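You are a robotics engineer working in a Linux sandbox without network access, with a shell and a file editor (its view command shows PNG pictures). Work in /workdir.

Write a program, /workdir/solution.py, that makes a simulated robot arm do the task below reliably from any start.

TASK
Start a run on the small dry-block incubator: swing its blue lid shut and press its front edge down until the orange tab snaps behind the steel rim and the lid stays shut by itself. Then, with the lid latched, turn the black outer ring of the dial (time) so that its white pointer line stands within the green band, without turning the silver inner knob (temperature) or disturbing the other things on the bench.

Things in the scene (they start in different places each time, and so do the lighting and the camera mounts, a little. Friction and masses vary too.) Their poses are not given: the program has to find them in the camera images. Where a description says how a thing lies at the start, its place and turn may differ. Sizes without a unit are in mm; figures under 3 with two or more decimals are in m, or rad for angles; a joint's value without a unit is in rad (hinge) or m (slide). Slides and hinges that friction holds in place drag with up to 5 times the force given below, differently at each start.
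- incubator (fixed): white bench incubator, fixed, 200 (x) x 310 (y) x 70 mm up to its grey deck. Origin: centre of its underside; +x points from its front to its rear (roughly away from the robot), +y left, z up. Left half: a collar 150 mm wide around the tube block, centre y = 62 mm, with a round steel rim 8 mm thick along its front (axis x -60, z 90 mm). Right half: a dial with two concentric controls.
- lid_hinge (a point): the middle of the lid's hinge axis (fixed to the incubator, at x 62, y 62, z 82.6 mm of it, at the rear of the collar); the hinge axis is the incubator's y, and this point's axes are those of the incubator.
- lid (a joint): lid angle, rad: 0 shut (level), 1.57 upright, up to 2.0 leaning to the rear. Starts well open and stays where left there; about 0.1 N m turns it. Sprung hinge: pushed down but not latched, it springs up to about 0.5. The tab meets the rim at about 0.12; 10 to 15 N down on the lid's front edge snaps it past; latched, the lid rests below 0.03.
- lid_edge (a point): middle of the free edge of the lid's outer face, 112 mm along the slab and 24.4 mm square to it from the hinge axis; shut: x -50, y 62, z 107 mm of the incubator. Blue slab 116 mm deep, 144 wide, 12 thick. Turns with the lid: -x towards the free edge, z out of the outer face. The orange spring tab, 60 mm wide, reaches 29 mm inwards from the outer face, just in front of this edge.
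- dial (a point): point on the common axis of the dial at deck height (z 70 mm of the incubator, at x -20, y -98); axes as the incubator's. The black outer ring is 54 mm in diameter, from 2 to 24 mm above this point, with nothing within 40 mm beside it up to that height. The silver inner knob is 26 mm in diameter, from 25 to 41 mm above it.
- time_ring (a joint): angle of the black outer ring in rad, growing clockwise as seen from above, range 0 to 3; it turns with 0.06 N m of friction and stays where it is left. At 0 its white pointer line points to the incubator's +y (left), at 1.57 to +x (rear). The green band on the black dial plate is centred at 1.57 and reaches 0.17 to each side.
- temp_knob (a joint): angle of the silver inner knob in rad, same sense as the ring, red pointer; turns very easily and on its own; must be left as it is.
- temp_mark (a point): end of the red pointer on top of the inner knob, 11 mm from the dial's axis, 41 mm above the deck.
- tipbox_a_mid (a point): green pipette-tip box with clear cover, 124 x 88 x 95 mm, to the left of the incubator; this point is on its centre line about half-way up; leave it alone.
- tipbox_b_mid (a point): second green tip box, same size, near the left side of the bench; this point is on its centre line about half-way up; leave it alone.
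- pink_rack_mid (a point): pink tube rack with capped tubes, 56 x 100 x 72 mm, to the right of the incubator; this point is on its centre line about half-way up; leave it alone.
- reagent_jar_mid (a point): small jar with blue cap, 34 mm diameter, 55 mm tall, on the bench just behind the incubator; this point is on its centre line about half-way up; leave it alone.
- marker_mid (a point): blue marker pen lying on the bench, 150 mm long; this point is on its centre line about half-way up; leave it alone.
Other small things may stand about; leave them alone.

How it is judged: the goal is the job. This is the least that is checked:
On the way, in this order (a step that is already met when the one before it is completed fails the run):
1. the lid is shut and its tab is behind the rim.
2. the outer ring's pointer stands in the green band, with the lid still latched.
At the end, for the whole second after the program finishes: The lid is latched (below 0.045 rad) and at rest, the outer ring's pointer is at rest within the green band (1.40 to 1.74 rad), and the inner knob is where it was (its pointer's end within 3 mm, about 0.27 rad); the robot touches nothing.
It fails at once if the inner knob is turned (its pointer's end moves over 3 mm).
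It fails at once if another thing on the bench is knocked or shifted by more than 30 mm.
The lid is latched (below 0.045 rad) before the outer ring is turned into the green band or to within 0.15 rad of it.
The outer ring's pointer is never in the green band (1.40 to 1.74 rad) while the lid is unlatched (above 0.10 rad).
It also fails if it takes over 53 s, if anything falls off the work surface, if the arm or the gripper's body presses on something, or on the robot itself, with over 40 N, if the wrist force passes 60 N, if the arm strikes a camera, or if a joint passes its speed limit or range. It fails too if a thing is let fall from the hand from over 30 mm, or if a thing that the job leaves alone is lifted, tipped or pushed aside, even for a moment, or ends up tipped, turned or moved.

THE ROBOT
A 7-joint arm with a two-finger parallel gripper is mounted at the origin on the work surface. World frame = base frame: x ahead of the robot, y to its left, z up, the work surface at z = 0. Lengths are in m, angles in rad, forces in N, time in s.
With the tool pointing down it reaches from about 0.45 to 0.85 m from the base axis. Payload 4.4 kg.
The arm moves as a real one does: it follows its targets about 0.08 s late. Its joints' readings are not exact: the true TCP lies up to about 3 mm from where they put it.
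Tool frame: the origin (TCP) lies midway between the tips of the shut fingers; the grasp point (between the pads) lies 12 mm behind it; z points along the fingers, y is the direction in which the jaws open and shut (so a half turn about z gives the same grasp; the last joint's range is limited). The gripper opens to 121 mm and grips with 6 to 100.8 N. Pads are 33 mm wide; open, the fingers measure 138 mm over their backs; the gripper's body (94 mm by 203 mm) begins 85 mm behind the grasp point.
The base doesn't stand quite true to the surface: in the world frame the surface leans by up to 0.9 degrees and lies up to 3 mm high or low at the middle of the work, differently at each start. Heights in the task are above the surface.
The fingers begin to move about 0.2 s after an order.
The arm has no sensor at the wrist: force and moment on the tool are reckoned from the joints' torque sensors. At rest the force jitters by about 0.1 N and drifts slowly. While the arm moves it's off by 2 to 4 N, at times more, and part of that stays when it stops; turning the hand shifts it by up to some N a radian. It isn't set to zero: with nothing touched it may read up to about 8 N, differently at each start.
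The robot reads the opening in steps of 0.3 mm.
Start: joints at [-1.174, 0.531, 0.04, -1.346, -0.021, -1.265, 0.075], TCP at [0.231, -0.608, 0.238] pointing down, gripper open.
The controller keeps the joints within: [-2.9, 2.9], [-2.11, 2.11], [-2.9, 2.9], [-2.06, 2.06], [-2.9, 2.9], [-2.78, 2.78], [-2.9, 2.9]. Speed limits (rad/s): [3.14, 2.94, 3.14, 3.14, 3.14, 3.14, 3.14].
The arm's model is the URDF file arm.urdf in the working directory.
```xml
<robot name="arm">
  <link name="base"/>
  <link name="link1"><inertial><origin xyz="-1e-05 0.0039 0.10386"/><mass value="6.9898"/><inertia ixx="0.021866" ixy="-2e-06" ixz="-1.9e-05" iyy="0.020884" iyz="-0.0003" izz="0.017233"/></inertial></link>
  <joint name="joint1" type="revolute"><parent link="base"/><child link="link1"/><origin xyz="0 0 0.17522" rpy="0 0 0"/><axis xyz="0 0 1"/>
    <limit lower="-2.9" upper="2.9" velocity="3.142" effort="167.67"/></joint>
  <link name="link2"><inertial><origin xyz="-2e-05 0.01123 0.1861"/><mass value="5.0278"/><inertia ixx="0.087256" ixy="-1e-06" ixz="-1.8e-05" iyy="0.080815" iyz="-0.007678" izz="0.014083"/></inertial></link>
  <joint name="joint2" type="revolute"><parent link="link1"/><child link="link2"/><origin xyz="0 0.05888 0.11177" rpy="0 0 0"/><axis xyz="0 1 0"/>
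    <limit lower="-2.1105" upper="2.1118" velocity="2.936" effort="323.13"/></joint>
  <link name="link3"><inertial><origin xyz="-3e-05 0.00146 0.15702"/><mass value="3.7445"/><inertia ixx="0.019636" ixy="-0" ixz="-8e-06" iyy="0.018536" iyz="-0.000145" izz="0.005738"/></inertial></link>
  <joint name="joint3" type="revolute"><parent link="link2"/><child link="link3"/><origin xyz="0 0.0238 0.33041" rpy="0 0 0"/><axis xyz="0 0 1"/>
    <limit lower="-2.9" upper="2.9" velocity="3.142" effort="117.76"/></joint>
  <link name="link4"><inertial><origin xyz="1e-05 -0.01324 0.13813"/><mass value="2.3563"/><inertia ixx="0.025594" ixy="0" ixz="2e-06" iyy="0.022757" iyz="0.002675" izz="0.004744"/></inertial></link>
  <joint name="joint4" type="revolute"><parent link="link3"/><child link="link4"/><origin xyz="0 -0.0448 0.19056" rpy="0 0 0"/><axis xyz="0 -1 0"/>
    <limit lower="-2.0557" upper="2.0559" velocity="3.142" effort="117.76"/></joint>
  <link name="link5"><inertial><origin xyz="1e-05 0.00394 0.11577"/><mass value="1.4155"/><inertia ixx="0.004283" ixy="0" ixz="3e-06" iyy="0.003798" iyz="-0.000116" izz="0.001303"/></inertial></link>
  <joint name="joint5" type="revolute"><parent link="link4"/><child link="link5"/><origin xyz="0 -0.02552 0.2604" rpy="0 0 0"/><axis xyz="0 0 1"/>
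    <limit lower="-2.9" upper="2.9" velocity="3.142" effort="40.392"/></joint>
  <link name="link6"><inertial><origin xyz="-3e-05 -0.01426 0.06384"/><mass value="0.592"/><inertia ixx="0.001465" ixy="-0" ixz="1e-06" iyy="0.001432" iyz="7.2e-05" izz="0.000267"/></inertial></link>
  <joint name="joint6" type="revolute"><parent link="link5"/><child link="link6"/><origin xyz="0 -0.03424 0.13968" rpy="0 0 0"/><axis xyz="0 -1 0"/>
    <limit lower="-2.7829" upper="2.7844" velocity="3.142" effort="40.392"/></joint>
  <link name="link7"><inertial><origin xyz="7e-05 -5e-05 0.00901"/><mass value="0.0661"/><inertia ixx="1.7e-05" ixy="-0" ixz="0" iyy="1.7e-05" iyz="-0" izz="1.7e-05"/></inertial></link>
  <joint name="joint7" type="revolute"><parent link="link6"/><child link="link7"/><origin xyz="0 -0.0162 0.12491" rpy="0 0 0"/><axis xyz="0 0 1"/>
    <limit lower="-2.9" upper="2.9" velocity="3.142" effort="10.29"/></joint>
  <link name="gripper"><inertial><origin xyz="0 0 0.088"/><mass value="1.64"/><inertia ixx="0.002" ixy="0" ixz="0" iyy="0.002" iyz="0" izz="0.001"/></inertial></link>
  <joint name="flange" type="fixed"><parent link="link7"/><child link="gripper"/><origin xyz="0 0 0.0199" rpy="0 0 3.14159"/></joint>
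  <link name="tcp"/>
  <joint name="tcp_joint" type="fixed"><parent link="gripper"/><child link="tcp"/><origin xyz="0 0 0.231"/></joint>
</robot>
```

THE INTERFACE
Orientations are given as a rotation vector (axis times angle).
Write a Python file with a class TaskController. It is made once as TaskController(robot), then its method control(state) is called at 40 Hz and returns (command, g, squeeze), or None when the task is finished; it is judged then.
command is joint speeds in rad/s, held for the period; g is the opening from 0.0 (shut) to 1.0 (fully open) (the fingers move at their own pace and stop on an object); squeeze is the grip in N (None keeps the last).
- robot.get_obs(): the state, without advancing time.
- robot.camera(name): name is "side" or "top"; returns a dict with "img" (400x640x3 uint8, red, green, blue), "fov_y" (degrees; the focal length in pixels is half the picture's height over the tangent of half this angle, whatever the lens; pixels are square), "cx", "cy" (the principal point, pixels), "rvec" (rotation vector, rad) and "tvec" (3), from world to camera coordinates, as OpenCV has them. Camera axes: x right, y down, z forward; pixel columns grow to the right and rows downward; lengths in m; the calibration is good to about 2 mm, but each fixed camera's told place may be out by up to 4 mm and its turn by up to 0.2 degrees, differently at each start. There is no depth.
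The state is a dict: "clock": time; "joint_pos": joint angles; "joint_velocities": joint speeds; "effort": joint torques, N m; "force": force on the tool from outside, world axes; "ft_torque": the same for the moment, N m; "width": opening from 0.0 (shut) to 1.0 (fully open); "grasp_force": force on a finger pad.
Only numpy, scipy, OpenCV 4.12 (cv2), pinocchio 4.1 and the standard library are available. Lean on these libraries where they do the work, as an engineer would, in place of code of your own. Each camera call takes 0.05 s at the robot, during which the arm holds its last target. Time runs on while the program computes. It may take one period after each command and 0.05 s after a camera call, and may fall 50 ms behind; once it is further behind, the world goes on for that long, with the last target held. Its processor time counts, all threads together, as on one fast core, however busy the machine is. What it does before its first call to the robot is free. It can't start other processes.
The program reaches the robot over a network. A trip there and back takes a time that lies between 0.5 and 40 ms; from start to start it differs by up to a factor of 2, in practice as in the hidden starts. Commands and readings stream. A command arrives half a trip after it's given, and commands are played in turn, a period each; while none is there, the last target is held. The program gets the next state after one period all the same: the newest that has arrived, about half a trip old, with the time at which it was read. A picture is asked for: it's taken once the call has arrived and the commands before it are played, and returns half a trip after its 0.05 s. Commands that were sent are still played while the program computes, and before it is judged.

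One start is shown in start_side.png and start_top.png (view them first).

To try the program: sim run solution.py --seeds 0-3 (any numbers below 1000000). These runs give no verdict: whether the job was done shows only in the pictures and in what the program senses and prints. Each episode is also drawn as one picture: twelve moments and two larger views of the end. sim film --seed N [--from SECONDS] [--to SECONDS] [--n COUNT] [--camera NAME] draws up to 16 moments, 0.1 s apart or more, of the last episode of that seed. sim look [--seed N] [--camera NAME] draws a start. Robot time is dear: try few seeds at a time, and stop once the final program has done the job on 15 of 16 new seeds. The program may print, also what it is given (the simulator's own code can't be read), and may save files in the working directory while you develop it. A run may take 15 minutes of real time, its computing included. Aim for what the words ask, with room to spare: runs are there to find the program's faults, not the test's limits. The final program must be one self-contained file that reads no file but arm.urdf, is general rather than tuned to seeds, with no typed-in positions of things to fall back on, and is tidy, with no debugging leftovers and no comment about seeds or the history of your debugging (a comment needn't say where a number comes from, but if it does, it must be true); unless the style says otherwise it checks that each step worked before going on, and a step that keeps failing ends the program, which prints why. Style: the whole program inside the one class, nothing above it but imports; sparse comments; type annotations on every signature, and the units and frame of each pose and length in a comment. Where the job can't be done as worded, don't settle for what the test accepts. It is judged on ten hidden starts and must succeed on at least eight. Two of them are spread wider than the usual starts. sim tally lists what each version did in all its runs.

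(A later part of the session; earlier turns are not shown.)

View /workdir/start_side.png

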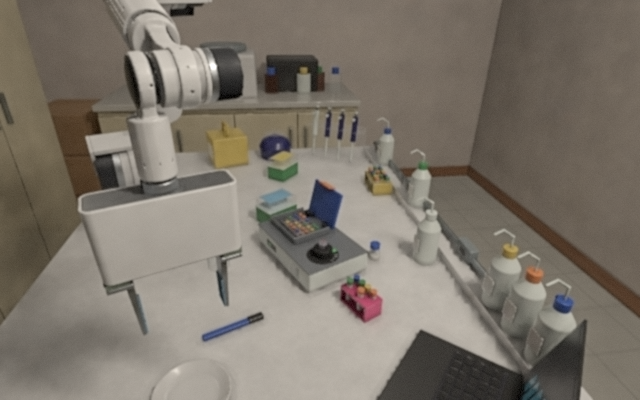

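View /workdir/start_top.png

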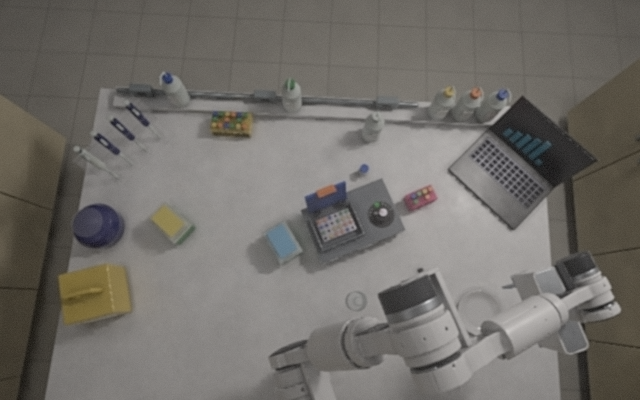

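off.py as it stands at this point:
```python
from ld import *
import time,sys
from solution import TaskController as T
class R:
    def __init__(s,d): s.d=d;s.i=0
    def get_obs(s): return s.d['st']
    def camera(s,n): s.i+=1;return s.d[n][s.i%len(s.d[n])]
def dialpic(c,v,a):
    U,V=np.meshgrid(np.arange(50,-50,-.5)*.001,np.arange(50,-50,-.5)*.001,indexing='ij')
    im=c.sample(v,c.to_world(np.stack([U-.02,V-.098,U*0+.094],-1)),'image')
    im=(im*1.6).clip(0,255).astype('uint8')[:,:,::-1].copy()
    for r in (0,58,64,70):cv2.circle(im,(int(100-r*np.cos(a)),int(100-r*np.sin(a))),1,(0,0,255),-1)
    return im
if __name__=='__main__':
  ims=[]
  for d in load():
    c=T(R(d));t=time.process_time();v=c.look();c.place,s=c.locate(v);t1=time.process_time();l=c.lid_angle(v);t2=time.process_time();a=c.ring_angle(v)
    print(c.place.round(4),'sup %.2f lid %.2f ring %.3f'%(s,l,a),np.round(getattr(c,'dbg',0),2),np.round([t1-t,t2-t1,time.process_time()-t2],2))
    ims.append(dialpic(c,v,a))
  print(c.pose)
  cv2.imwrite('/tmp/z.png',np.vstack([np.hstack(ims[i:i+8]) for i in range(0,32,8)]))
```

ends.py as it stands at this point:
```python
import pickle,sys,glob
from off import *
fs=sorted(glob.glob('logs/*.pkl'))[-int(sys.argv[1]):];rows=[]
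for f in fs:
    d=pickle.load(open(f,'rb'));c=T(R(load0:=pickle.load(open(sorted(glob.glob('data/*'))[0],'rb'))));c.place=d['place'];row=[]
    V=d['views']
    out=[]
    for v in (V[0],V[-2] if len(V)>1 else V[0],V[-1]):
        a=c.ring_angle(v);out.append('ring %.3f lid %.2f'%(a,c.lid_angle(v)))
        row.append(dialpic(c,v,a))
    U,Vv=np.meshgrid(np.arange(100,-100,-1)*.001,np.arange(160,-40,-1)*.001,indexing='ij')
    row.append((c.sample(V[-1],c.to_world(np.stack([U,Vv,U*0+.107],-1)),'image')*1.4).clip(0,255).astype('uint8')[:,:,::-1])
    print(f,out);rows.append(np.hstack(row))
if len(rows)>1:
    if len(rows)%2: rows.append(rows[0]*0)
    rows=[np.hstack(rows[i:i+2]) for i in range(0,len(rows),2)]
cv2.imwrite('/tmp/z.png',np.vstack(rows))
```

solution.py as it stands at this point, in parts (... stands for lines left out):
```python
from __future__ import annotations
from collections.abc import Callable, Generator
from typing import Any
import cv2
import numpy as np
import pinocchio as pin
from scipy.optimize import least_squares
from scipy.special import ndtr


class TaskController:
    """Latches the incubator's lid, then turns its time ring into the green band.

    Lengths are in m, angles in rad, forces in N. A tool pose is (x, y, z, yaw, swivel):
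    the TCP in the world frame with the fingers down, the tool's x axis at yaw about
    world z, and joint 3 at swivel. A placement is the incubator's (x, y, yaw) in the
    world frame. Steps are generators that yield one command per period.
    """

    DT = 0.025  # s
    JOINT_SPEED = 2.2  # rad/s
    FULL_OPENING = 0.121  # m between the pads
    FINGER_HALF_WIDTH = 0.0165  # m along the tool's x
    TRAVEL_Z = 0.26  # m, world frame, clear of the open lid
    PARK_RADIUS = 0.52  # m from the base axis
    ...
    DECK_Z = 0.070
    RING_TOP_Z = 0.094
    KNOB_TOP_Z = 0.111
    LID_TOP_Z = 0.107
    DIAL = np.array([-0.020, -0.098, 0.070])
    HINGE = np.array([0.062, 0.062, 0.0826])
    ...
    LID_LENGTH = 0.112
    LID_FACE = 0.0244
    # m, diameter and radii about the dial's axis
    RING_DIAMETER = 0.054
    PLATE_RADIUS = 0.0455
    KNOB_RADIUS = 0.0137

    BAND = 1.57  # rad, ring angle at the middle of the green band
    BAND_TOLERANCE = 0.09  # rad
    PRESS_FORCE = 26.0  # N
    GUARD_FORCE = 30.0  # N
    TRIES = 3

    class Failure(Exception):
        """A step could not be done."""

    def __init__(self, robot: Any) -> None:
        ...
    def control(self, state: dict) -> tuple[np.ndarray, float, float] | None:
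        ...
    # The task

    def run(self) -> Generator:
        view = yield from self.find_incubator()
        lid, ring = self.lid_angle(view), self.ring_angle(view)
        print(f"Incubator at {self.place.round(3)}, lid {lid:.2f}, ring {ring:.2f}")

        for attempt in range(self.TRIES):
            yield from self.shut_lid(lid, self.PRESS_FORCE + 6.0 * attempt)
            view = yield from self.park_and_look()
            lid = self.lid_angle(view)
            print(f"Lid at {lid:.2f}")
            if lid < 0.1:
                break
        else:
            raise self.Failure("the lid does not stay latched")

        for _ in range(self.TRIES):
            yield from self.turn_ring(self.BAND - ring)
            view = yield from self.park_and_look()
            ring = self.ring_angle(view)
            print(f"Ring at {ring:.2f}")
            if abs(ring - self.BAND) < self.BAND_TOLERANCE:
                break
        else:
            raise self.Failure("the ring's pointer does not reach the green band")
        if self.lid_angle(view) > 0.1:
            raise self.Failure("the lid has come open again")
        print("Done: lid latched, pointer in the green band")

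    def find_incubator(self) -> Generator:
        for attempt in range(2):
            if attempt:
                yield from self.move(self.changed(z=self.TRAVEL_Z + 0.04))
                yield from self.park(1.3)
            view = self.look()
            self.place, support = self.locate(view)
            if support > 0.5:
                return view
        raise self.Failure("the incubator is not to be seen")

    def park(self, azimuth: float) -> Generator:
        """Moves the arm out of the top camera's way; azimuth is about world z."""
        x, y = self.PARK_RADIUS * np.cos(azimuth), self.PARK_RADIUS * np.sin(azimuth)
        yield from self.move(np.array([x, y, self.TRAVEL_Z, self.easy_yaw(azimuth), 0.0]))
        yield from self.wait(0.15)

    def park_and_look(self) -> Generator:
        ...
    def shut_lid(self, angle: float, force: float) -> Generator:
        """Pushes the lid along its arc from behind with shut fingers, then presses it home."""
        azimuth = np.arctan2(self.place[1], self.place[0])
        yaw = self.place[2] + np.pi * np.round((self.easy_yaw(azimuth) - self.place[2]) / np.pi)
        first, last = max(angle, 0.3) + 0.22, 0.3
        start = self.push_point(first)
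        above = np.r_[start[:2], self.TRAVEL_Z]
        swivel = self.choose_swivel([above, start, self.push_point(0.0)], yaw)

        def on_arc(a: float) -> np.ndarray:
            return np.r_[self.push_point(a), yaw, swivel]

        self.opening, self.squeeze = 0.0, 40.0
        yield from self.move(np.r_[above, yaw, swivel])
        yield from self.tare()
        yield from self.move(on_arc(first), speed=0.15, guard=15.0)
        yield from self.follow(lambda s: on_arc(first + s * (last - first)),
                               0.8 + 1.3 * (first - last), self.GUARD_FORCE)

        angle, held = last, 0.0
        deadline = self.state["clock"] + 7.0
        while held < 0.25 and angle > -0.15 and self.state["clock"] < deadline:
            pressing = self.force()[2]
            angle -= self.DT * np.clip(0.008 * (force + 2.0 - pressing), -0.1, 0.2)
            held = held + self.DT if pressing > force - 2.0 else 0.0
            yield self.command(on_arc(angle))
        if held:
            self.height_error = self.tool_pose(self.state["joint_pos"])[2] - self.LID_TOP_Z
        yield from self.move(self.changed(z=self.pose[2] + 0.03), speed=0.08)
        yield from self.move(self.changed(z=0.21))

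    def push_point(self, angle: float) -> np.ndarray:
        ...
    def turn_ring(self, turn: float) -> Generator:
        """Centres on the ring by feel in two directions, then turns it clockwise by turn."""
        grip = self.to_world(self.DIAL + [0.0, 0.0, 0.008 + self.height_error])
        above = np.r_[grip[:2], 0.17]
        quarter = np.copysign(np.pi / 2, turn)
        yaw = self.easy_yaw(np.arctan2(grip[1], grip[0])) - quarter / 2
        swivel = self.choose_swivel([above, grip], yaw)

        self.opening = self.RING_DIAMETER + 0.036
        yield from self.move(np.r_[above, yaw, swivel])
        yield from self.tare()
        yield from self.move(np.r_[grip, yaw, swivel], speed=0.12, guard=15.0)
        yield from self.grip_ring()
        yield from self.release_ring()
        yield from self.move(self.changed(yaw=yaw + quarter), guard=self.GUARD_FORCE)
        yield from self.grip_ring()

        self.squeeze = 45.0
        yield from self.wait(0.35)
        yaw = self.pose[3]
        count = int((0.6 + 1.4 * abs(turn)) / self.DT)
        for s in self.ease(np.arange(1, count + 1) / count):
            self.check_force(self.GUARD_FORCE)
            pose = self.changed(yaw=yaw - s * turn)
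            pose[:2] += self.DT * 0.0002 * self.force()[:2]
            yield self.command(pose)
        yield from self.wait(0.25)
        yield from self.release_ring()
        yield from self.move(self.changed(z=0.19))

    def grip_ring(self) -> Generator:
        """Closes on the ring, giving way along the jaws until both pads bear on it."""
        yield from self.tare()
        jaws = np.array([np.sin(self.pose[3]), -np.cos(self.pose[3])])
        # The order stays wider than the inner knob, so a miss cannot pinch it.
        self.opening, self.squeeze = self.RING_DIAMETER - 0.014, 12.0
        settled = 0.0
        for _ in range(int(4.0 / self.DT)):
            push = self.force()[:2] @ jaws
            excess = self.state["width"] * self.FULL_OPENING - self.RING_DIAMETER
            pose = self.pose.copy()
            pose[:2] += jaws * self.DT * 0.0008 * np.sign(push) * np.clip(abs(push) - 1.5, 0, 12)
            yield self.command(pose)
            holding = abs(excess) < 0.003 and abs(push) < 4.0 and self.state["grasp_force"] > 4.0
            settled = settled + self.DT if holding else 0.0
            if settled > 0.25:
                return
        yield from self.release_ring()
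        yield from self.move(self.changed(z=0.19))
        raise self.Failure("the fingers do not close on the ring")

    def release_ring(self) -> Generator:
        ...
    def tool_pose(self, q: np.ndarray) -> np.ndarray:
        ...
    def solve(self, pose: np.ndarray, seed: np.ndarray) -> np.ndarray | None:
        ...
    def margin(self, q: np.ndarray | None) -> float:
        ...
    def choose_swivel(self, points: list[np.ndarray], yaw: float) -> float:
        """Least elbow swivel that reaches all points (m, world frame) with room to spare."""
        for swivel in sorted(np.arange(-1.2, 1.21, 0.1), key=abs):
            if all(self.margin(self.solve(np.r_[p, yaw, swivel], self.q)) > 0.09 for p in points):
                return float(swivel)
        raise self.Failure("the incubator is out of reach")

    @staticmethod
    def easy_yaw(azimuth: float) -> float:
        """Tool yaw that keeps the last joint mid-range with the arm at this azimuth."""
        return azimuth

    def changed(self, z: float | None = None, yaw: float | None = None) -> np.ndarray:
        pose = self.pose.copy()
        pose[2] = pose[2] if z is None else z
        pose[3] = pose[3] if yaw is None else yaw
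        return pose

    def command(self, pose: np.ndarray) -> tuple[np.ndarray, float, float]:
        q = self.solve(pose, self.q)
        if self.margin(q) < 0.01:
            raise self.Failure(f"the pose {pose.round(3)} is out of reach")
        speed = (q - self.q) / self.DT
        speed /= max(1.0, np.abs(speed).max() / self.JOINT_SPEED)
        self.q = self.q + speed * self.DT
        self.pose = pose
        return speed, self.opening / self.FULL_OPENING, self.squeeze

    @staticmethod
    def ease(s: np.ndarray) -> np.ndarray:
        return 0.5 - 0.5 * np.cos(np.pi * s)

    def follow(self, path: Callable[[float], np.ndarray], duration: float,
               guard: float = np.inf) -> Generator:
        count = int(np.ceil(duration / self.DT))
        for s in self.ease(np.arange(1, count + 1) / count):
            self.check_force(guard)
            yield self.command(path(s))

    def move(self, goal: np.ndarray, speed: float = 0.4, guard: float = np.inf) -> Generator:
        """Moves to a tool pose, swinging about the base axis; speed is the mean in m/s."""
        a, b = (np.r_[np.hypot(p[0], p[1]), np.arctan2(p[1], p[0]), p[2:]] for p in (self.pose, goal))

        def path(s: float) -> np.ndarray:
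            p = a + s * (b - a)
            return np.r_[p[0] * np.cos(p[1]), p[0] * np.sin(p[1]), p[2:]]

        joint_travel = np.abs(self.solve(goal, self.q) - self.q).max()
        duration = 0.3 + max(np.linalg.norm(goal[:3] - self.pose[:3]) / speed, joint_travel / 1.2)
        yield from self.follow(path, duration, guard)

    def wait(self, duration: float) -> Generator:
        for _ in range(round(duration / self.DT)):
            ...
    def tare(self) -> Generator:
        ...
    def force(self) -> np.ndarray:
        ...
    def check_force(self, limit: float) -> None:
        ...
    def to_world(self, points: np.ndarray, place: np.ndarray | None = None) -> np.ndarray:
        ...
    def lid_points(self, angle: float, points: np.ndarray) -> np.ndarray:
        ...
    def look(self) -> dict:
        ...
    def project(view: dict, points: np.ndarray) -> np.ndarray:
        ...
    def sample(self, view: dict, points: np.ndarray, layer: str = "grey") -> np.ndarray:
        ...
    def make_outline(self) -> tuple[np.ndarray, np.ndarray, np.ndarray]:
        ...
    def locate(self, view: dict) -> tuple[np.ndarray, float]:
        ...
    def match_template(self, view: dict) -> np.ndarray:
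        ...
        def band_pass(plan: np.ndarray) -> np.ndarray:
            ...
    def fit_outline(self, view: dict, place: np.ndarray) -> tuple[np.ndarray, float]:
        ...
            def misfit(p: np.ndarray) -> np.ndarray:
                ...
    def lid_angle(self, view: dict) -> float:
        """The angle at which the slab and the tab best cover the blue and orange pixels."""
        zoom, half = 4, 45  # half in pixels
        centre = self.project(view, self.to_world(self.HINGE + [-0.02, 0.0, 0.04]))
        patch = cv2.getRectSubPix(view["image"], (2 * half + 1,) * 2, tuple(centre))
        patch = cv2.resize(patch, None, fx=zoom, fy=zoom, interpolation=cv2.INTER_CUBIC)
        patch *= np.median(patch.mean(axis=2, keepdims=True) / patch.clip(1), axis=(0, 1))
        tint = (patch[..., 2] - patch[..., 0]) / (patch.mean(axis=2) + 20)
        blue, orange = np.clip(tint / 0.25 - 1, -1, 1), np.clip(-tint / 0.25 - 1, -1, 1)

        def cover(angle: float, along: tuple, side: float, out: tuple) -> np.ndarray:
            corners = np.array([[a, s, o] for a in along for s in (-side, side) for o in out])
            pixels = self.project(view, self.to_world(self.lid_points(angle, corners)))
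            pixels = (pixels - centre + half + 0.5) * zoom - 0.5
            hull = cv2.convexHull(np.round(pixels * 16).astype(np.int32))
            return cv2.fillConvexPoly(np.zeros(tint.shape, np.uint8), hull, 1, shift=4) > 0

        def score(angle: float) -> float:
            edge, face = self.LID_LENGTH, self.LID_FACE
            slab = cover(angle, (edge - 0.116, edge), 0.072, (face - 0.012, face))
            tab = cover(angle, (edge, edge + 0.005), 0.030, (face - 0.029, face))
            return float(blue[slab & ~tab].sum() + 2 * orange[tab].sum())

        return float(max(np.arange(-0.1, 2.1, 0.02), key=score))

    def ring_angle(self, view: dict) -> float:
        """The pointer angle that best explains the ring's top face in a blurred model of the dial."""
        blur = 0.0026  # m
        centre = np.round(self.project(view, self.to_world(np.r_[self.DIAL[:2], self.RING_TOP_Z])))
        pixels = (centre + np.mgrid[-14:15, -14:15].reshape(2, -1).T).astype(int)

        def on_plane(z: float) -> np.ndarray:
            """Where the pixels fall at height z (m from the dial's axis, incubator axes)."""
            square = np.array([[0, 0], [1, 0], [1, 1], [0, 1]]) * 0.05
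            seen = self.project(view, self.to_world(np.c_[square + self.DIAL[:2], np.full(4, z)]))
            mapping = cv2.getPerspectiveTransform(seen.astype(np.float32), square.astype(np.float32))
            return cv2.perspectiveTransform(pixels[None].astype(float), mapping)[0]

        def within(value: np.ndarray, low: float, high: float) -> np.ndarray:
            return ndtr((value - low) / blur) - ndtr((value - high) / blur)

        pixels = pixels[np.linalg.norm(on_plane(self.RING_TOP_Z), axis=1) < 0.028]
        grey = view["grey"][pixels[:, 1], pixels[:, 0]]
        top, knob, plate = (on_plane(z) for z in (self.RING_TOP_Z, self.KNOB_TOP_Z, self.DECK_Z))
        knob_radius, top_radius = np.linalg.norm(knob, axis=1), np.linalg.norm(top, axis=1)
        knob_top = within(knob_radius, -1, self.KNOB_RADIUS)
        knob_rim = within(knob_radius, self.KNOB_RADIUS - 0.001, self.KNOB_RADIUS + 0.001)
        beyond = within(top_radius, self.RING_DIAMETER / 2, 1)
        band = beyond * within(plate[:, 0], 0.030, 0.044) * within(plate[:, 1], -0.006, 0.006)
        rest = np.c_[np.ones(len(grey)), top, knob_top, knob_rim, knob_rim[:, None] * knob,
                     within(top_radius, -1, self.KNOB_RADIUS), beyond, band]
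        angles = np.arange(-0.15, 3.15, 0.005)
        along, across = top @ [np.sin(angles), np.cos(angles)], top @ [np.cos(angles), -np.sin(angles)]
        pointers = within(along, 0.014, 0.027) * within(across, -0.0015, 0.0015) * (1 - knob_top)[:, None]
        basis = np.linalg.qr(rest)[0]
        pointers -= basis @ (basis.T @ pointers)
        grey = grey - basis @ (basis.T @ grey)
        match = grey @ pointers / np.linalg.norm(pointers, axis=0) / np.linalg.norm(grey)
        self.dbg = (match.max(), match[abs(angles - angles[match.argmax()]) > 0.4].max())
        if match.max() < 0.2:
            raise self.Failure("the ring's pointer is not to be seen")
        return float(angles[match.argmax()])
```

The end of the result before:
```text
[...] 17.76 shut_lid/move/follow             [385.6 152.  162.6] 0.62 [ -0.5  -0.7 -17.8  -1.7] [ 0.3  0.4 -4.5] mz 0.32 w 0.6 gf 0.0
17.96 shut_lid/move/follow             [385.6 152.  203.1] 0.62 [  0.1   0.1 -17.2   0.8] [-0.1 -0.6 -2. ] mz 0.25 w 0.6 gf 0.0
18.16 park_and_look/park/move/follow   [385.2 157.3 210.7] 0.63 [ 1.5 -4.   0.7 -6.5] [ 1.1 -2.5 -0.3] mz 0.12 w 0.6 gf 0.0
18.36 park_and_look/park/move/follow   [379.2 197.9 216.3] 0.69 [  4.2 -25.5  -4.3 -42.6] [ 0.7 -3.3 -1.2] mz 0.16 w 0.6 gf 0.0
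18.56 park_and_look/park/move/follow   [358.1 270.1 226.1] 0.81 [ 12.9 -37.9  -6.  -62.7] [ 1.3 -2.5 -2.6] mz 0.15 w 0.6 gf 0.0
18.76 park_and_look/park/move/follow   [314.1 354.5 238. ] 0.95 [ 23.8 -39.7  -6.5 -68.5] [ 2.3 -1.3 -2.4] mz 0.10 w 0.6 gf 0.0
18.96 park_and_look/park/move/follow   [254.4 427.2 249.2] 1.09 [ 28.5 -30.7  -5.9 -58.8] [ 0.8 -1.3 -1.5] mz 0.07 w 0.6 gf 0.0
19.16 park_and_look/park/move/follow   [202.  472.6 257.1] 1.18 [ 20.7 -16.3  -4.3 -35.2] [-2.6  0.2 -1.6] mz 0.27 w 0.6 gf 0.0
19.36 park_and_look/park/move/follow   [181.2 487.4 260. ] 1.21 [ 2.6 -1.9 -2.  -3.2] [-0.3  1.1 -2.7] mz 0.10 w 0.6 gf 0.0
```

```bash
cd /workdir; python3 - <<'E'
s=open('solution.py').read()
def rep(a,b):
    global s
    assert s.count(a)==1,a
    s=s.replace(a,b)
rep('''        view = yield from self.find_incubator()
        lid, ring = self.lid_angle(view), self.ring_angle(view)
''','''        lid, ring = yield from self.find_incubator()
''')
rep('''            print(f"Lid at {lid:.2f}")
            if lid < 0.1:''','''            print(f"Lid at {lid:.2f}")
            if lid < self.LID_SHUT:''')
rep('''        for _ in range(self.TRIES):
            yield from self.turn_ring(self.BAND - ring)
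            view = yield from self.park_and_look()
            ring = self.ring_angle(view)
''','''        for attempt in range(self.TRIES):
            if attempt and self.state["clock"] > self.LAST_RETRY:
                raise self.Failure("no time is left to correct the ring")
            yield from self.turn_ring(self.BAND - ring)
            view = yield from self.park_and_look()
            ring = self.ring_angle(view)
            if ring is None:
                raise self.Failure("the ring's pointer is not to be seen after the turn")
''')
rep("if self.lid_angle(view) > 0.1:","if self.lid_angle(view) >= self.LID_SHUT:")
rep('''    def find_incubator(self) -> Generator:
''','''    def find_incubator(self) -> Generator:
        """Sets the placement and returns the angles of the lid and the ring."""
''')
rep('''            if support > 0.5:
                return view
        raise self.Failure("the incubator is not to be seen")''','''            ring = self.ring_angle(view)
            if support > (0.45 if attempt else 0.58) and ring is not None:
                return self.lid_angle(view), ring
        raise self.Failure("the incubator and its dial are not to be seen")''')
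rep('''    PRESS_FORCE = 26.0  # N
''','''    LID_SHUT = 0.1  # rad as seen; an unlatched lid springs far above this
    PRESS_FORCE = 24.0  # N
''')
rep('''    TRIES = 3
''','''    TRIES = 3
    LAST_RETRY = 39.0  # s on the clock
''')
rep("np.clip(0.008 * (force + 2.0 - pressing), -0.1, 0.2)","np.clip(0.006 * (force + 2.0 - pressing), -0.1, 0.14)")
rep("deadline = self.state[\"clock\"] + 7.0","deadline = self.state[\"clock\"] + 6.0")
rep("max(angle, 0.3) + 0.22, 0.3","max(angle, 0.3) + 0.22, 0.27")
rep('''            pose = self.pose.copy()
            pose[:2] += jaws * self.DT * 0.0008 * np.sign(push) * np.clip(abs(push) - 1.5, 0, 12)
            yield self.command(pose)
            holding = abs(excess) < 0.003 and abs(push) < 4.0 and self.state["grasp_force"] > 4.0
''','''            touching = self.state["grasp_force"] > 4.0
            speed = 0.0008 * np.sign(push) * np.clip(abs(push) - 1.5, 0, 12)
            if touching:  # the closing fingers also drag the arm towards the ring's axis
                speed += 3.0 * (self.tool_pose(self.state["joint_pos"]) - self.pose)[:2] @ jaws
            pose = self.pose.copy()
            pose[:2] += jaws * speed * self.DT
            yield self.command(pose)
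            holding = touching and abs(excess) < 0.003 and abs(push) < 5.0
''')
rep("if settled > 0.25:","if settled > 0.35:")
rep("np.arange(-0.1, 2.1, 0.02)","np.arange(0.0, 2.1, 0.02)")
rep("def ring_angle(self, view: dict) -> float:","def ring_angle(self, view: dict) -> float | None:")
rep('''        if match.max() < 0.2:
            raise self.Failure("the ring's pointer is not to be seen")
        return float(angles[match.argmax()])''','''        return float(angles[match.argmax()]) if match.max() > 0.35 else None''')
rep('''    @staticmethod
    def easy_yaw(azimuth: float) -> float:
        """Tool yaw that keeps the last joint mid-range with the arm at this azimuth."""
        return azimuth

''','')
rep("self.easy_yaw(azimuth), 0.0","azimuth, 0.0")
rep("(self.easy_yaw(azimuth) - self.place[2])","(azimuth - self.place[2])")
rep("self.easy_yaw(np.arctan2(grip[1], grip[0]))","np.arctan2(grip[1], grip[0])")
rep('''    world z, and joint 3 at swivel. A placement is the incubator's (x, y, yaw) in the
    world frame. Steps are generators that yield one command per period.''','''    world z, and joint 3 at swivel; a yaw near the arm's azimuth keeps the last joint
    mid-range. A placement is the incubator's (x, y, yaw) in the world frame. Steps are
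    generators that yield one command per period.''')
open('solution.py','w').write(s)
E
cat > kin.py <<'E'
from off import *
import io,contextlib
st0=load('data/cap_1799213941347319761.pkl')[0]
class K(T):
    def find_incubator(s):
        s.place=s.P; s.n=0
        if s.fb:
            yield from s.move(s.changed(z=s.TRAVEL_Z+.04)); yield from s.park(1.3)
        return s.L,s.A
    def look(s): return None
    def lid_angle(s,v): return 0
    def ring_angle(s,v): return 1.57
rng=np.random.default_rng(0);res=[]
for i in range(300):
    c=K(R(st0));c.P=np.array([rng.uniform(.39,.68),rng.uniform(-.3,.3),rng.uniform(-1,1)]);c.L=rng.uniform(1,2);c.A=rng.choice([0,.5,1.1,2.9]);c.fb=i%5==0
    st=dict(st0['st']);t=0;vm=0;sw=0;mm=9;buf=io.StringIO();lag=0
    try:
      with contextlib.redirect_stdout(buf):
        while True:
            z=c.tool_pose(c.q)
            st.update(clock=t,joint_pos=c.q.copy(),force=np.array([0,0,max(0,.107-z[2])*20000*(c.opening==0)]),width=max(c.opening,.054 if c.opening else 0)/.121,grasp_force=12.*(0<c.opening<.054))
            o=c.control(st)
            if o is None:break
            t+=.025;vm=max(vm,abs(o[0]).max());sw=max(sw,abs(c.q[2]));mm=min(mm,c.margin(c.q));lag=max(lag,np.linalg.norm(c.tool_pose(c.q)[:3]-c.pose[:3]))
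      msg=buf.getvalue().splitlines()[-1]
    except Exception as e: msg=repr(e)
    rd=np.hypot(*c.to_world(c.DIAL)[:2]);rl=np.hypot(*c.push_point(c.L+.22)[:2])
    res.append((t,vm,sw,mm,lag))
    if not msg.startswith('Done') or lag>.001: print(c.P.round(2),'rd %.3f rl %.3f t %.1f lag %.3f'%(rd,rl,t,lag),msg)
res=np.array(res);print(res.max(0),res.min(0),np.median(res,0))
E
OMP_NUM_THREADS=1 python3 kin.py
```

```text
[ 0.48 -0.05 -0.94] rd 0.396 rl 0.581 t 10.2 lag 0.000 Stopped: the incubator is out of reach
[ 0.41 -0.06 -0.6 ] rd 0.356 rl 0.508 t 10.1 lag 0.000 Stopped: the incubator is out of reach
[ 0.68  0.27 -0.08] rd 0.673 rl 0.888 t 0.0 lag 0.000 Stopped: the incubator is out of reach
[0.39 0.15 0.03] rd 0.381 rl 0.596 t 14.8 lag 0.000 Stopped: the incubator is out of reach
[ 0.41  0.2  -0.87] rd 0.358 rl 0.549 t 11.3 lag 0.000 Stopped: the incubator is out of reach
[ 0.44 -0.06  0.82] rd 0.517 rl 0.484 t 0.0 lag 0.000 Stopped: the incubator is out of reach
[ 0.41 -0.    0.49] rd 0.450 rl 0.469 t 0.0 lag 0.000 Stopped: the incubator is out of reach
[ 0.41  0.14 -0.82] rd 0.333 rl 0.536 t 11.0 lag 0.000 Stopped: the incubator is out of reach
[ 0.42  0.05 -0.61] rd 0.345 rl 0.576 t 11.4 lag 0.000 Stopped: the incubator is out of reach
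[ 0.41  0.2  -0.24] rd 0.383 rl 0.573 t 13.8 lag 0.000 Stopped: the incubator is out of reach
[ 0.67  0.21 -0.15] rd 0.650 rl 0.880 t 0.0 lag 0.000 Stopped: the incubator is out of reach
[0.4  0.13 0.14] rd 0.396 rl 0.582 t 11.9 lag 0.000 Stopped: the incubator is out of reach
[ 0.43  0.14 -0.44] rd 0.371 rl 0.555 t 13.7 lag 0.000 Stopped: the incubator is out of reach
[ 0.4  -0.2   0.77] rd 0.534 rl 0.464 t 0.0 lag 0.000 Stopped: the incubator is out of reach
[ 0.45  0.03 -0.98] rd 0.362 rl 0.587 t 15.1 lag 0.000 Stopped: the incubator is out of reach
[ 0.4   0.05 -0.62] rd 0.323 rl 0.565 t 11.6 lag 0.000 Stopped: the incubator is out of reach
[ 0.42 -0.03 -0.21] rd 0.400 rl 0.525 t 10.5 lag 0.000 Stopped: the incubator is out of reach
[ 0.42  0.07 -0.17] rd 0.386 rl 0.573 t 14.5 lag 0.000 Stopped: the incubator is out of reach
[ 0.39 -0.01 -0.63] rd 0.329 rl 0.565 t 11.5 lag 0.000 Stopped: the incubator is out of reach
[ 0.43 -0.13  0.46] rd 0.512 rl 0.519 t 0.0 lag 0.000 Stopped: the incubator is out of reach
[ 0.44  0.18 -0.95] rd 0.375 rl 0.566 t 11.3 lag 0.000 Stopped: the incubator is out of reach
[ 0.39 -0.12 -0.2 ] rd 0.415 rl 0.573 t 0.0 lag 0.000 Stopped: the incubator is out of reach
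[ 0.4   0.1  -0.56] rd 0.330 rl 0.545 t 14.4 lag 0.000 Stopped: the incubator is out of reach
[ 0.43  0.07 -0.46] rd 0.365 rl 0.555 t 14.1 lag 0.000 Stopped: the incubator is out of reach
[ 0.44  0.17 -0.46] rd 0.392 rl 0.608 t 11.4 lag 0.000 Stopped: the incubator is out of reach
[ 0.43  0.21 -0.48] rd 0.386 rl 0.581 t 11.0 lag 0.000 Stopped: the incubator is out of reach
[ 0.44 -0.09 -0.98] rd 0.367 rl 0.607 t 11.2 lag 0.000 Stopped: the incubator is out of reach
[0.41 0.09 0.43] rd 0.437 rl 0.522 t 0.0 lag 0.000 Stopped: the incubator is out of reach
[ 0.44 -0.02  0.98] rd 0.521 rl 0.438 t 3.7 lag 0.000 Stopped: the incubator is out of reach
[ 0.4  -0.19  0.55] rd 0.519 rl 0.441 t 3.7 lag 0.000 Stopped: the incubator is out of reach
[ 0.48 -0.03 -0.91] rd 0.392 rl 0.625 t 11.3 lag 0.000 Stopped: the incubator is out of reach
[ 0.39  0.08 -0.4 ] rd 0.334 rl 0.543 t 14.5 lag 0.000 Stopped: the incubator is out of reach
[ 0.4   0.09 -0.18] rd 0.360 rl 0.577 t 11.8 lag 0.000 Stopped: the incubator is out of reach
[ 0.41 -0.03 -0.42] rd 0.374 rl 0.552 t 10.8 lag 0.000 Stopped: the incubator is out of reach
[ 0.4  -0.14 -0.87] rd 0.368 rl 0.524 t 9.8 lag 0.000 Stopped: the incubator is out of reach
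[ 0.41  0.21 -0.16] rd 0.391 rl 0.582 t 11.2 lag 0.000 Stopped: the incubator is out of reach
[ 0.4  -0.19 -0.82] rd 0.397 rl 0.561 t 10.1 lag 0.000 Stopped: the incubator is out of reach
[ 0.42  0.16 -0.96] rd 0.352 rl 0.540 t 14.1 lag 0.000 Stopped: the incubator is out of reach
[ 0.43  0.18 -0.51] rd 0.380 rl 0.564 t 13.4 lag 0.000 Stopped: the incubator is out of reach
[ 0.67 -0.28 -0.73] rd 0.679 rl 0.889 t 0.0 lag 0.000 Stopped: the incubator is out of reach
[ 0.39  0.17 -0.23] rd 0.360 rl 0.530 t 13.4 lag 0.000 Stopped: the incubator is out of reach
[ 0.44 -0.01 -0.74] rd 0.368 rl 0.558 t 10.5 lag 0.000 Stopped: the incubator is out of reach
[ 0.42 -0.12  0.29] rd 0.476 rl 0.491 t 0.0 lag 0.000 Stopped: the incubator is out of reach
[ 0.43  0.18 -0.7 ] rd 0.369 rl 0.570 t 11.1 lag 0.000 Stopped: the incubator is out of reach
[ 0.45  0.12 -0.99] rd 0.362 rl 0.579 t 11.7 lag 0.000 Stopped: the incubator is out of reach
[ 0.41 -0.02 -0.38] rd 0.375 rl 0.503 t 13.7 lag 0.000 Stopped: the incubator is out of reach
[ 0.4   0.29 -0.51] rd 0.399 rl 0.585 t 13.3 lag 0.000 Stopped: the incubator is out of reach
[2.78500000e+01 1.53354074e+00 1.20000000e+00 9.00000000e+00
 1.67776364e-06] [0.         0.         0.         0.08834177 0.        ] [2.27125000e+01 1.51825289e+00 4.03688318e-02 1.85254780e-01
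 1.29660666e-06]
```

```bash
cd /workdir; cat > k2.py <<'E'
from off import *
import pinocchio as pin
c=T(R(load('data/cap_1799213941347319761.pkl')[0]))
for z in (.078,.1,.17):
  for sg in (1,-1):
    q0=c.solve(np.array([.55,0,z,0,0]),c.q)
    for sw in np.arange(0,2.3,.2)*sg:
        q0=c.solve(np.array([.55,0,z,0,sw]),q0)
        if q0 is None:break
        q=q0;best=None
        for r in np.arange(.55,.25,-.002):
            q=c.solve(np.array([r,0,z,0,sw]),q)
            if c.margin(q)<.05:break
            best=(r,q)
        if best:
          pin.forwardKinematics(c.model,c.data,best[1]);print(z,'%.1f rmin %.3f'%(sw,best[0]),best[1].round(2),c.data.oMi[4].translation.round(2))
    if z>.08:break
E
python3 k2.py
```

```text
0.078 0.0 rmin 0.480 [ 0.08  0.44  0.   -2.   -0.   -0.7   0.08] [0.22 0.06 0.76]
0.078 0.2 rmin 0.498 [-0.08  0.43  0.2  -2.01 -0.13 -0.72  0.2 ] [0.23 0.02 0.76]
0.078 0.4 rmin 0.518 [-0.23  0.44  0.4  -2.   -0.25 -0.75  0.32] [ 0.24 -0.01  0.75]
0.078 0.6 rmin 0.534 [-0.37  0.46  0.6  -2.   -0.36 -0.79  0.44] [ 0.25 -0.05  0.74]
0.078 0.8 rmin 0.550 [-0.51  0.49  0.8  -2.   -0.48 -0.84  0.56] [ 0.27 -0.09  0.73]
0.078 -0.0 rmin 0.480 [ 0.08  0.44 -0.   -2.   -0.   -0.7   0.08] [0.22 0.06 0.76]
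0.078 -0.2 rmin 0.460 [ 0.23  0.45 -0.2  -2.01  0.14 -0.69 -0.05] [0.21 0.09 0.76]
0.078 -0.4 rmin 0.442 [ 0.38  0.49 -0.4  -2.    0.29 -0.7  -0.2 ] [0.2  0.12 0.75]
0.078 -0.6 rmin 0.424 [ 0.53  0.55 -0.6  -2.    0.46 -0.73 -0.36] [0.19 0.16 0.75]
0.078 -0.8 rmin 0.408 [ 0.65  0.63 -0.8  -2.    0.64 -0.78 -0.54] [0.19 0.21 0.73]
0.078 -1.0 rmin 0.394 [ 0.74  0.75 -1.   -2.    0.84 -0.88 -0.73] [0.2  0.26 0.7 ]
0.078 -1.2 rmin 0.384 [ 0.8   0.9  -1.2  -2.    1.03 -1.03 -0.92] [0.22 0.32 0.64]
0.078 -1.4 rmin 0.378 [ 0.8   1.1  -1.4  -2.    1.19 -1.24 -1.1 ] [0.26 0.37 0.56]
0.078 -1.6 rmin 0.378 [ 0.75  1.32 -1.6  -2.    1.33 -1.49 -1.25] [0.3  0.4  0.46]
0.078 -1.8 rmin 0.380 [ 0.66  1.53 -1.8  -2.    1.43 -1.76 -1.36] [0.35 0.39 0.35]
0.078 -2.0 rmin 0.386 [ 0.54  1.7  -2.   -2.01  1.51 -2.01 -1.45] [0.4  0.35 0.26]
0.078 -2.2 rmin 0.396 [ 0.4   1.84 -2.2  -2.    1.58 -2.25 -1.52] [0.43 0.3  0.18]
0.1 0.0 rmin 0.472 [ 0.08  0.39  0.   -2.   -0.   -0.75  0.08] [0.19 0.05 0.77]
0.1 0.2 rmin 0.490 [-0.08  0.38  0.2  -2.   -0.11 -0.76  0.19] [0.21 0.02 0.77]
0.1 0.4 rmin 0.508 [-0.23  0.39  0.4  -2.   -0.21 -0.79  0.29] [ 0.22 -0.01  0.76]
0.1 0.6 rmin 0.524 [-0.38  0.41  0.6  -2.   -0.31 -0.82  0.4 ] [ 0.23 -0.04  0.76]
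0.1 0.8 rmin 0.540 [-0.52  0.44  0.8  -2.   -0.42 -0.86  0.51] [ 0.24 -0.08  0.74]
0.17 0.0 rmin 0.438 [ 0.09  0.24  0.   -2.   -0.   -0.9   0.09] [0.12 0.05 0.79]
0.17 0.2 rmin 0.454 [-0.08  0.23  0.2  -2.   -0.06 -0.91  0.15] [0.13 0.03 0.79]
0.17 0.4 rmin 0.470 [-0.25  0.23  0.4  -2.01 -0.11 -0.92  0.21] [0.14 0.01 0.79]
0.17 0.6 rmin 0.486 [-0.4   0.25  0.6  -2.01 -0.17 -0.94  0.29] [ 0.16 -0.02  0.79]
0.17 0.8 rmin 0.502 [-0.55  0.27  0.8  -2.   -0.24 -0.96  0.37] [ 0.17 -0.05  0.78]
0.17 1.0 rmin 0.516 [-0.69  0.31  1.   -2.   -0.31 -0.99  0.46] [ 0.19 -0.08  0.77]
0.17 1.2 rmin 0.528 [-0.82  0.37  1.2  -2.   -0.4  -1.04  0.57] [ 0.2  -0.12  0.76]
0.17 1.4 rmin 0.540 [-0.93  0.46  1.4  -2.   -0.51 -1.11  0.7 ] [ 0.22 -0.17  0.73]
0.17 1.6 rmin 0.548 [-1.    0.59  1.6  -2.   -0.64 -1.23  0.85] [ 0.25 -0.23  0.69]
```

```bash
cd /workdir; python3 - <<'E'
s=open('solution.py').read()
def rep(a,b):
    global s
    assert s.count(a)==1,a
    s=s.replace(a,b)
rep('''        for swivel in sorted(np.arange(-1.2, 1.21, 0.1), key=abs):
            if all(self.margin(self.solve(np.r_[p, yaw, swivel], self.q)) > 0.09 for p in points):
                return float(swivel)
''','''        for room in (0.09, 0.04):  # rad
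            for swivel in sorted(np.arange(-1.5, 1.01, 0.1), key=abs):
                if all(self.margin(self.solve(np.r_[p, yaw, swivel], self.q)) > room for p in points):
                    return float(swivel)
''')
rep('''    def command(self, pose: np.ndarray) -> tuple[np.ndarray, float, float]:
        q = self.solve(pose, self.q)
        if self.margin(q) < 0.01:
            raise self.Failure(f"the pose {pose.round(3)} is out of reach")
        speed = (q - self.q) / self.DT
''','''    def joint_change(self, pose: np.ndarray) -> np.ndarray:
        q = self.solve(pose, self.q)
        if self.margin(q) < 0.01:
            raise self.Failure(f"the pose {pose.round(3)} is out of reach")
        return q - self.q

    def command(self, pose: np.ndarray) -> tuple[np.ndarray, float, float]:
        speed = self.joint_change(pose) / self.DT
''')
rep("np.abs(self.solve(goal, self.q) - self.q).max()","np.abs(self.joint_change(goal)).max()")
rep("[above, start, self.push_point(0.0)]","[above, start, self.push_point(-0.08)]")
open('solution.py','w').write(s)
E
OMP_NUM_THREADS=1 python3 kin.py; cat solution.py wrap.txt | sed 's/print(fn,/print(fn,np.round(s.dbg,2),/' > dev.py; sim run dev.py --seeds 2,7,8,9,15 --film; python3 ends.py 5
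```

View /tmp/z.png

```text
[ 0.41 -0.06 -0.6 ] rd 0.356 rl 0.508 t 10.1 lag 0.000 Stopped: the incubator is out of reach
[ 0.68  0.27 -0.08] rd 0.673 rl 0.888 t 0.0 lag 0.000 Stopped: the incubator is out of reach
[ 0.41  0.2  -0.87] rd 0.358 rl 0.549 t 11.3 lag 0.000 Stopped: the incubator is out of reach
[ 0.41  0.14 -0.82] rd 0.333 rl 0.536 t 11.0 lag 0.000 Stopped: the incubator is out of reach
[ 0.42  0.05 -0.61] rd 0.345 rl 0.576 t 11.4 lag 0.000 Stopped: the incubator is out of reach
[ 0.67  0.21 -0.15] rd 0.650 rl 0.880 t 0.0 lag 0.000 Stopped: the incubator is out of reach
[ 0.43  0.14 -0.44] rd 0.371 rl 0.555 t 13.7 lag 0.000 Stopped: the incubator is out of reach
[ 0.4  -0.2   0.77] rd 0.534 rl 0.464 t 0.0 lag 0.000 Stopped: the incubator is out of reach
[ 0.45  0.03 -0.98] rd 0.362 rl 0.587 t 15.1 lag 0.000 Stopped: the incubator is out of reach
[ 0.4   0.05 -0.62] rd 0.323 rl 0.565 t 11.6 lag 0.000 Stopped: the incubator is out of reach
[ 0.39 -0.01 -0.63] rd 0.329 rl 0.565 t 11.5 lag 0.000 Stopped: the incubator is out of reach
[ 0.4   0.1  -0.56] rd 0.330 rl 0.545 t 14.4 lag 0.000 Stopped: the incubator is out of reach
[ 0.43  0.07 -0.46] rd 0.365 rl 0.555 t 14.1 lag 0.000 Stopped: the incubator is out of reach
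[ 0.44 -0.09 -0.98] rd 0.367 rl 0.607 t 11.2 lag 0.000 Stopped: the incubator is out of reach
[ 0.39  0.08 -0.4 ] rd 0.334 rl 0.543 t 14.5 lag 0.000 Stopped: the incubator is out of reach
[ 0.4   0.09 -0.18] rd 0.360 rl 0.577 t 11.8 lag 0.000 Stopped: the incubator is out of reach
[ 0.4  -0.14 -0.87] rd 0.368 rl 0.524 t 9.8 lag 0.000 Stopped: the incubator is out of reach
[ 0.42  0.16 -0.96] rd 0.352 rl 0.540 t 14.1 lag 0.000 Stopped: the incubator is out of reach
[ 0.67 -0.28 -0.73] rd 0.679 rl 0.889 t 0.0 lag 0.000 Stopped: the incubator is out of reach
[ 0.39  0.17 -0.23] rd 0.360 rl 0.530 t 13.4 lag 0.000 Stopped: the incubator is out of reach
[ 0.44 -0.01 -0.74] rd 0.368 rl 0.558 t 10.5 lag 0.000 Stopped: the incubator is out of reach
[ 0.43  0.18 -0.7 ] rd 0.369 rl 0.570 t 11.1 lag 0.000 Stopped: the incubator is out of reach
[ 0.45  0.12 -0.99] rd 0.362 rl 0.579 t 11.7 lag 0.000 Stopped: the incubator is out of reach
[2.78500000e+01 1.66071106e+00 1.50000000e+00 9.00000000e+00
 1.64670250e-06] [0.         0.         0.         0.04133201 0.        ] [2.28250000e+01 1.51825289e+00 4.03762351e-02 1.61978951e-01
 1.29608538e-06]
seed 2: ran (26.18 s, 0.16 s of it while the program computed)
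  peaks (forces smoothed over 0.04 s; joint_speed as a share of its limit): {'wrist_N': 26.19, 'joint_speed': 0.48}
  printed:
    Incubator at [ 0.568  0.047 -0.025], lid 1.36, ring 0.85
    Lid at 0.00
    Ring at 1.59
    Done: lid latched, pointer in the green band
    logs/r_1799214602826876704.pkl [0.81 0.07] herr 0.0022
seed 7: ran (25.57 s, 0.12 s of it while the program computed)
  peaks (forces smoothed over 0.04 s; joint_speed as a share of its limit): {'wrist_N': 25.33, 'joint_speed': 0.48}
  printed:
    Incubator at [ 0.584 -0.    -0.429], lid 1.20, ring 0.56
    Lid at 0.00
    Ring at 1.58
    Done: lid latched, pointer in the green band
    logs/r_1799214602454372726.pkl [0.75 0.08] herr 0.0043
seed 8: ran (25.99 s, 0.12 s of it while the program computed)
  peaks (forces smoothed over 0.04 s; joint_speed as a share of its limit): {'wrist_N': 25.7, 'joint_speed': 0.48}
  printed:
    Incubator at [ 0.46   0.006 -0.102], lid 1.22, ring 0.29
    Lid at 0.00
    Ring at 1.63
    Done: lid latched, pointer in the green band
    logs/r_1799214601421909648.pkl [0.86 0.02] herr 0.0008
seed 9: ran (27.21 s, 0.15 s of it while the program computed)
  peaks (forces smoothed over 0.04 s; joint_speed as a share of its limit): {'wrist_N': 26.35, 'joint_speed': 0.48}
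  printed:
    Incubator at [ 0.583 -0.048  0.413], lid 1.76, ring 0.83
    Lid at 0.00
    Ring at 1.56
    Done: lid latched, pointer in the green band
    logs/r_1799214600947394926.pkl [ 0.87 -0.  ] herr 0.0005
seed 15: ran (26.4 s, 0.11 s of it while the program computed)
  peaks (forces smoothed over 0.04 s; joint_speed as a share of its limit): {'wrist_N': 24.62, 'joint_speed': 0.48}
  printed:
    Incubator at [ 0.579 -0.042 -0.708], lid 1.68, ring 0.74
    Lid at 0.00
    Ring at 1.62
    Done: lid latched, pointer in the green band
    logs/r_1799214631431402239.pkl [0.63 0.13] herr -0.0004
seed 2 drawn, picture: /workdir/pics/film_39_2.png
seed 7 drawn, picture: /workdir/pics/film_39_7.png
seed 8 drawn, picture: /workdir/pics/film_39_8.png
seed 9 drawn, picture: /workdir/pics/film_39_9.png
seed 15 drawn, picture: /workdir/pics/film_39_15.png
5 run
logs/r_1799214600947394926.pkl ['ring 0.825 lid 1.76', 'ring 0.820 lid 0.00', 'ring 1.555 lid 0.00']
logs/r_1799214601421909648.pkl ['ring 0.290 lid 1.22', 'ring 0.290 lid 0.00', 'ring 1.625 lid 0.00']
logs/r_1799214602454372726.pkl ['ring 0.555 lid 1.20', 'ring 0.555 lid 0.00', 'ring 1.580 lid 0.00']
logs/r_1799214602826876704.pkl ['ring 0.850 lid 1.36', 'ring 0.855 lid 0.00', 'ring 1.590 lid 0.00']
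logs/r_1799214631431402239.pkl ['ring 0.735 lid 1.68', 'ring 0.755 lid 0.00', 'ring 1.615 lid 0.00']
```

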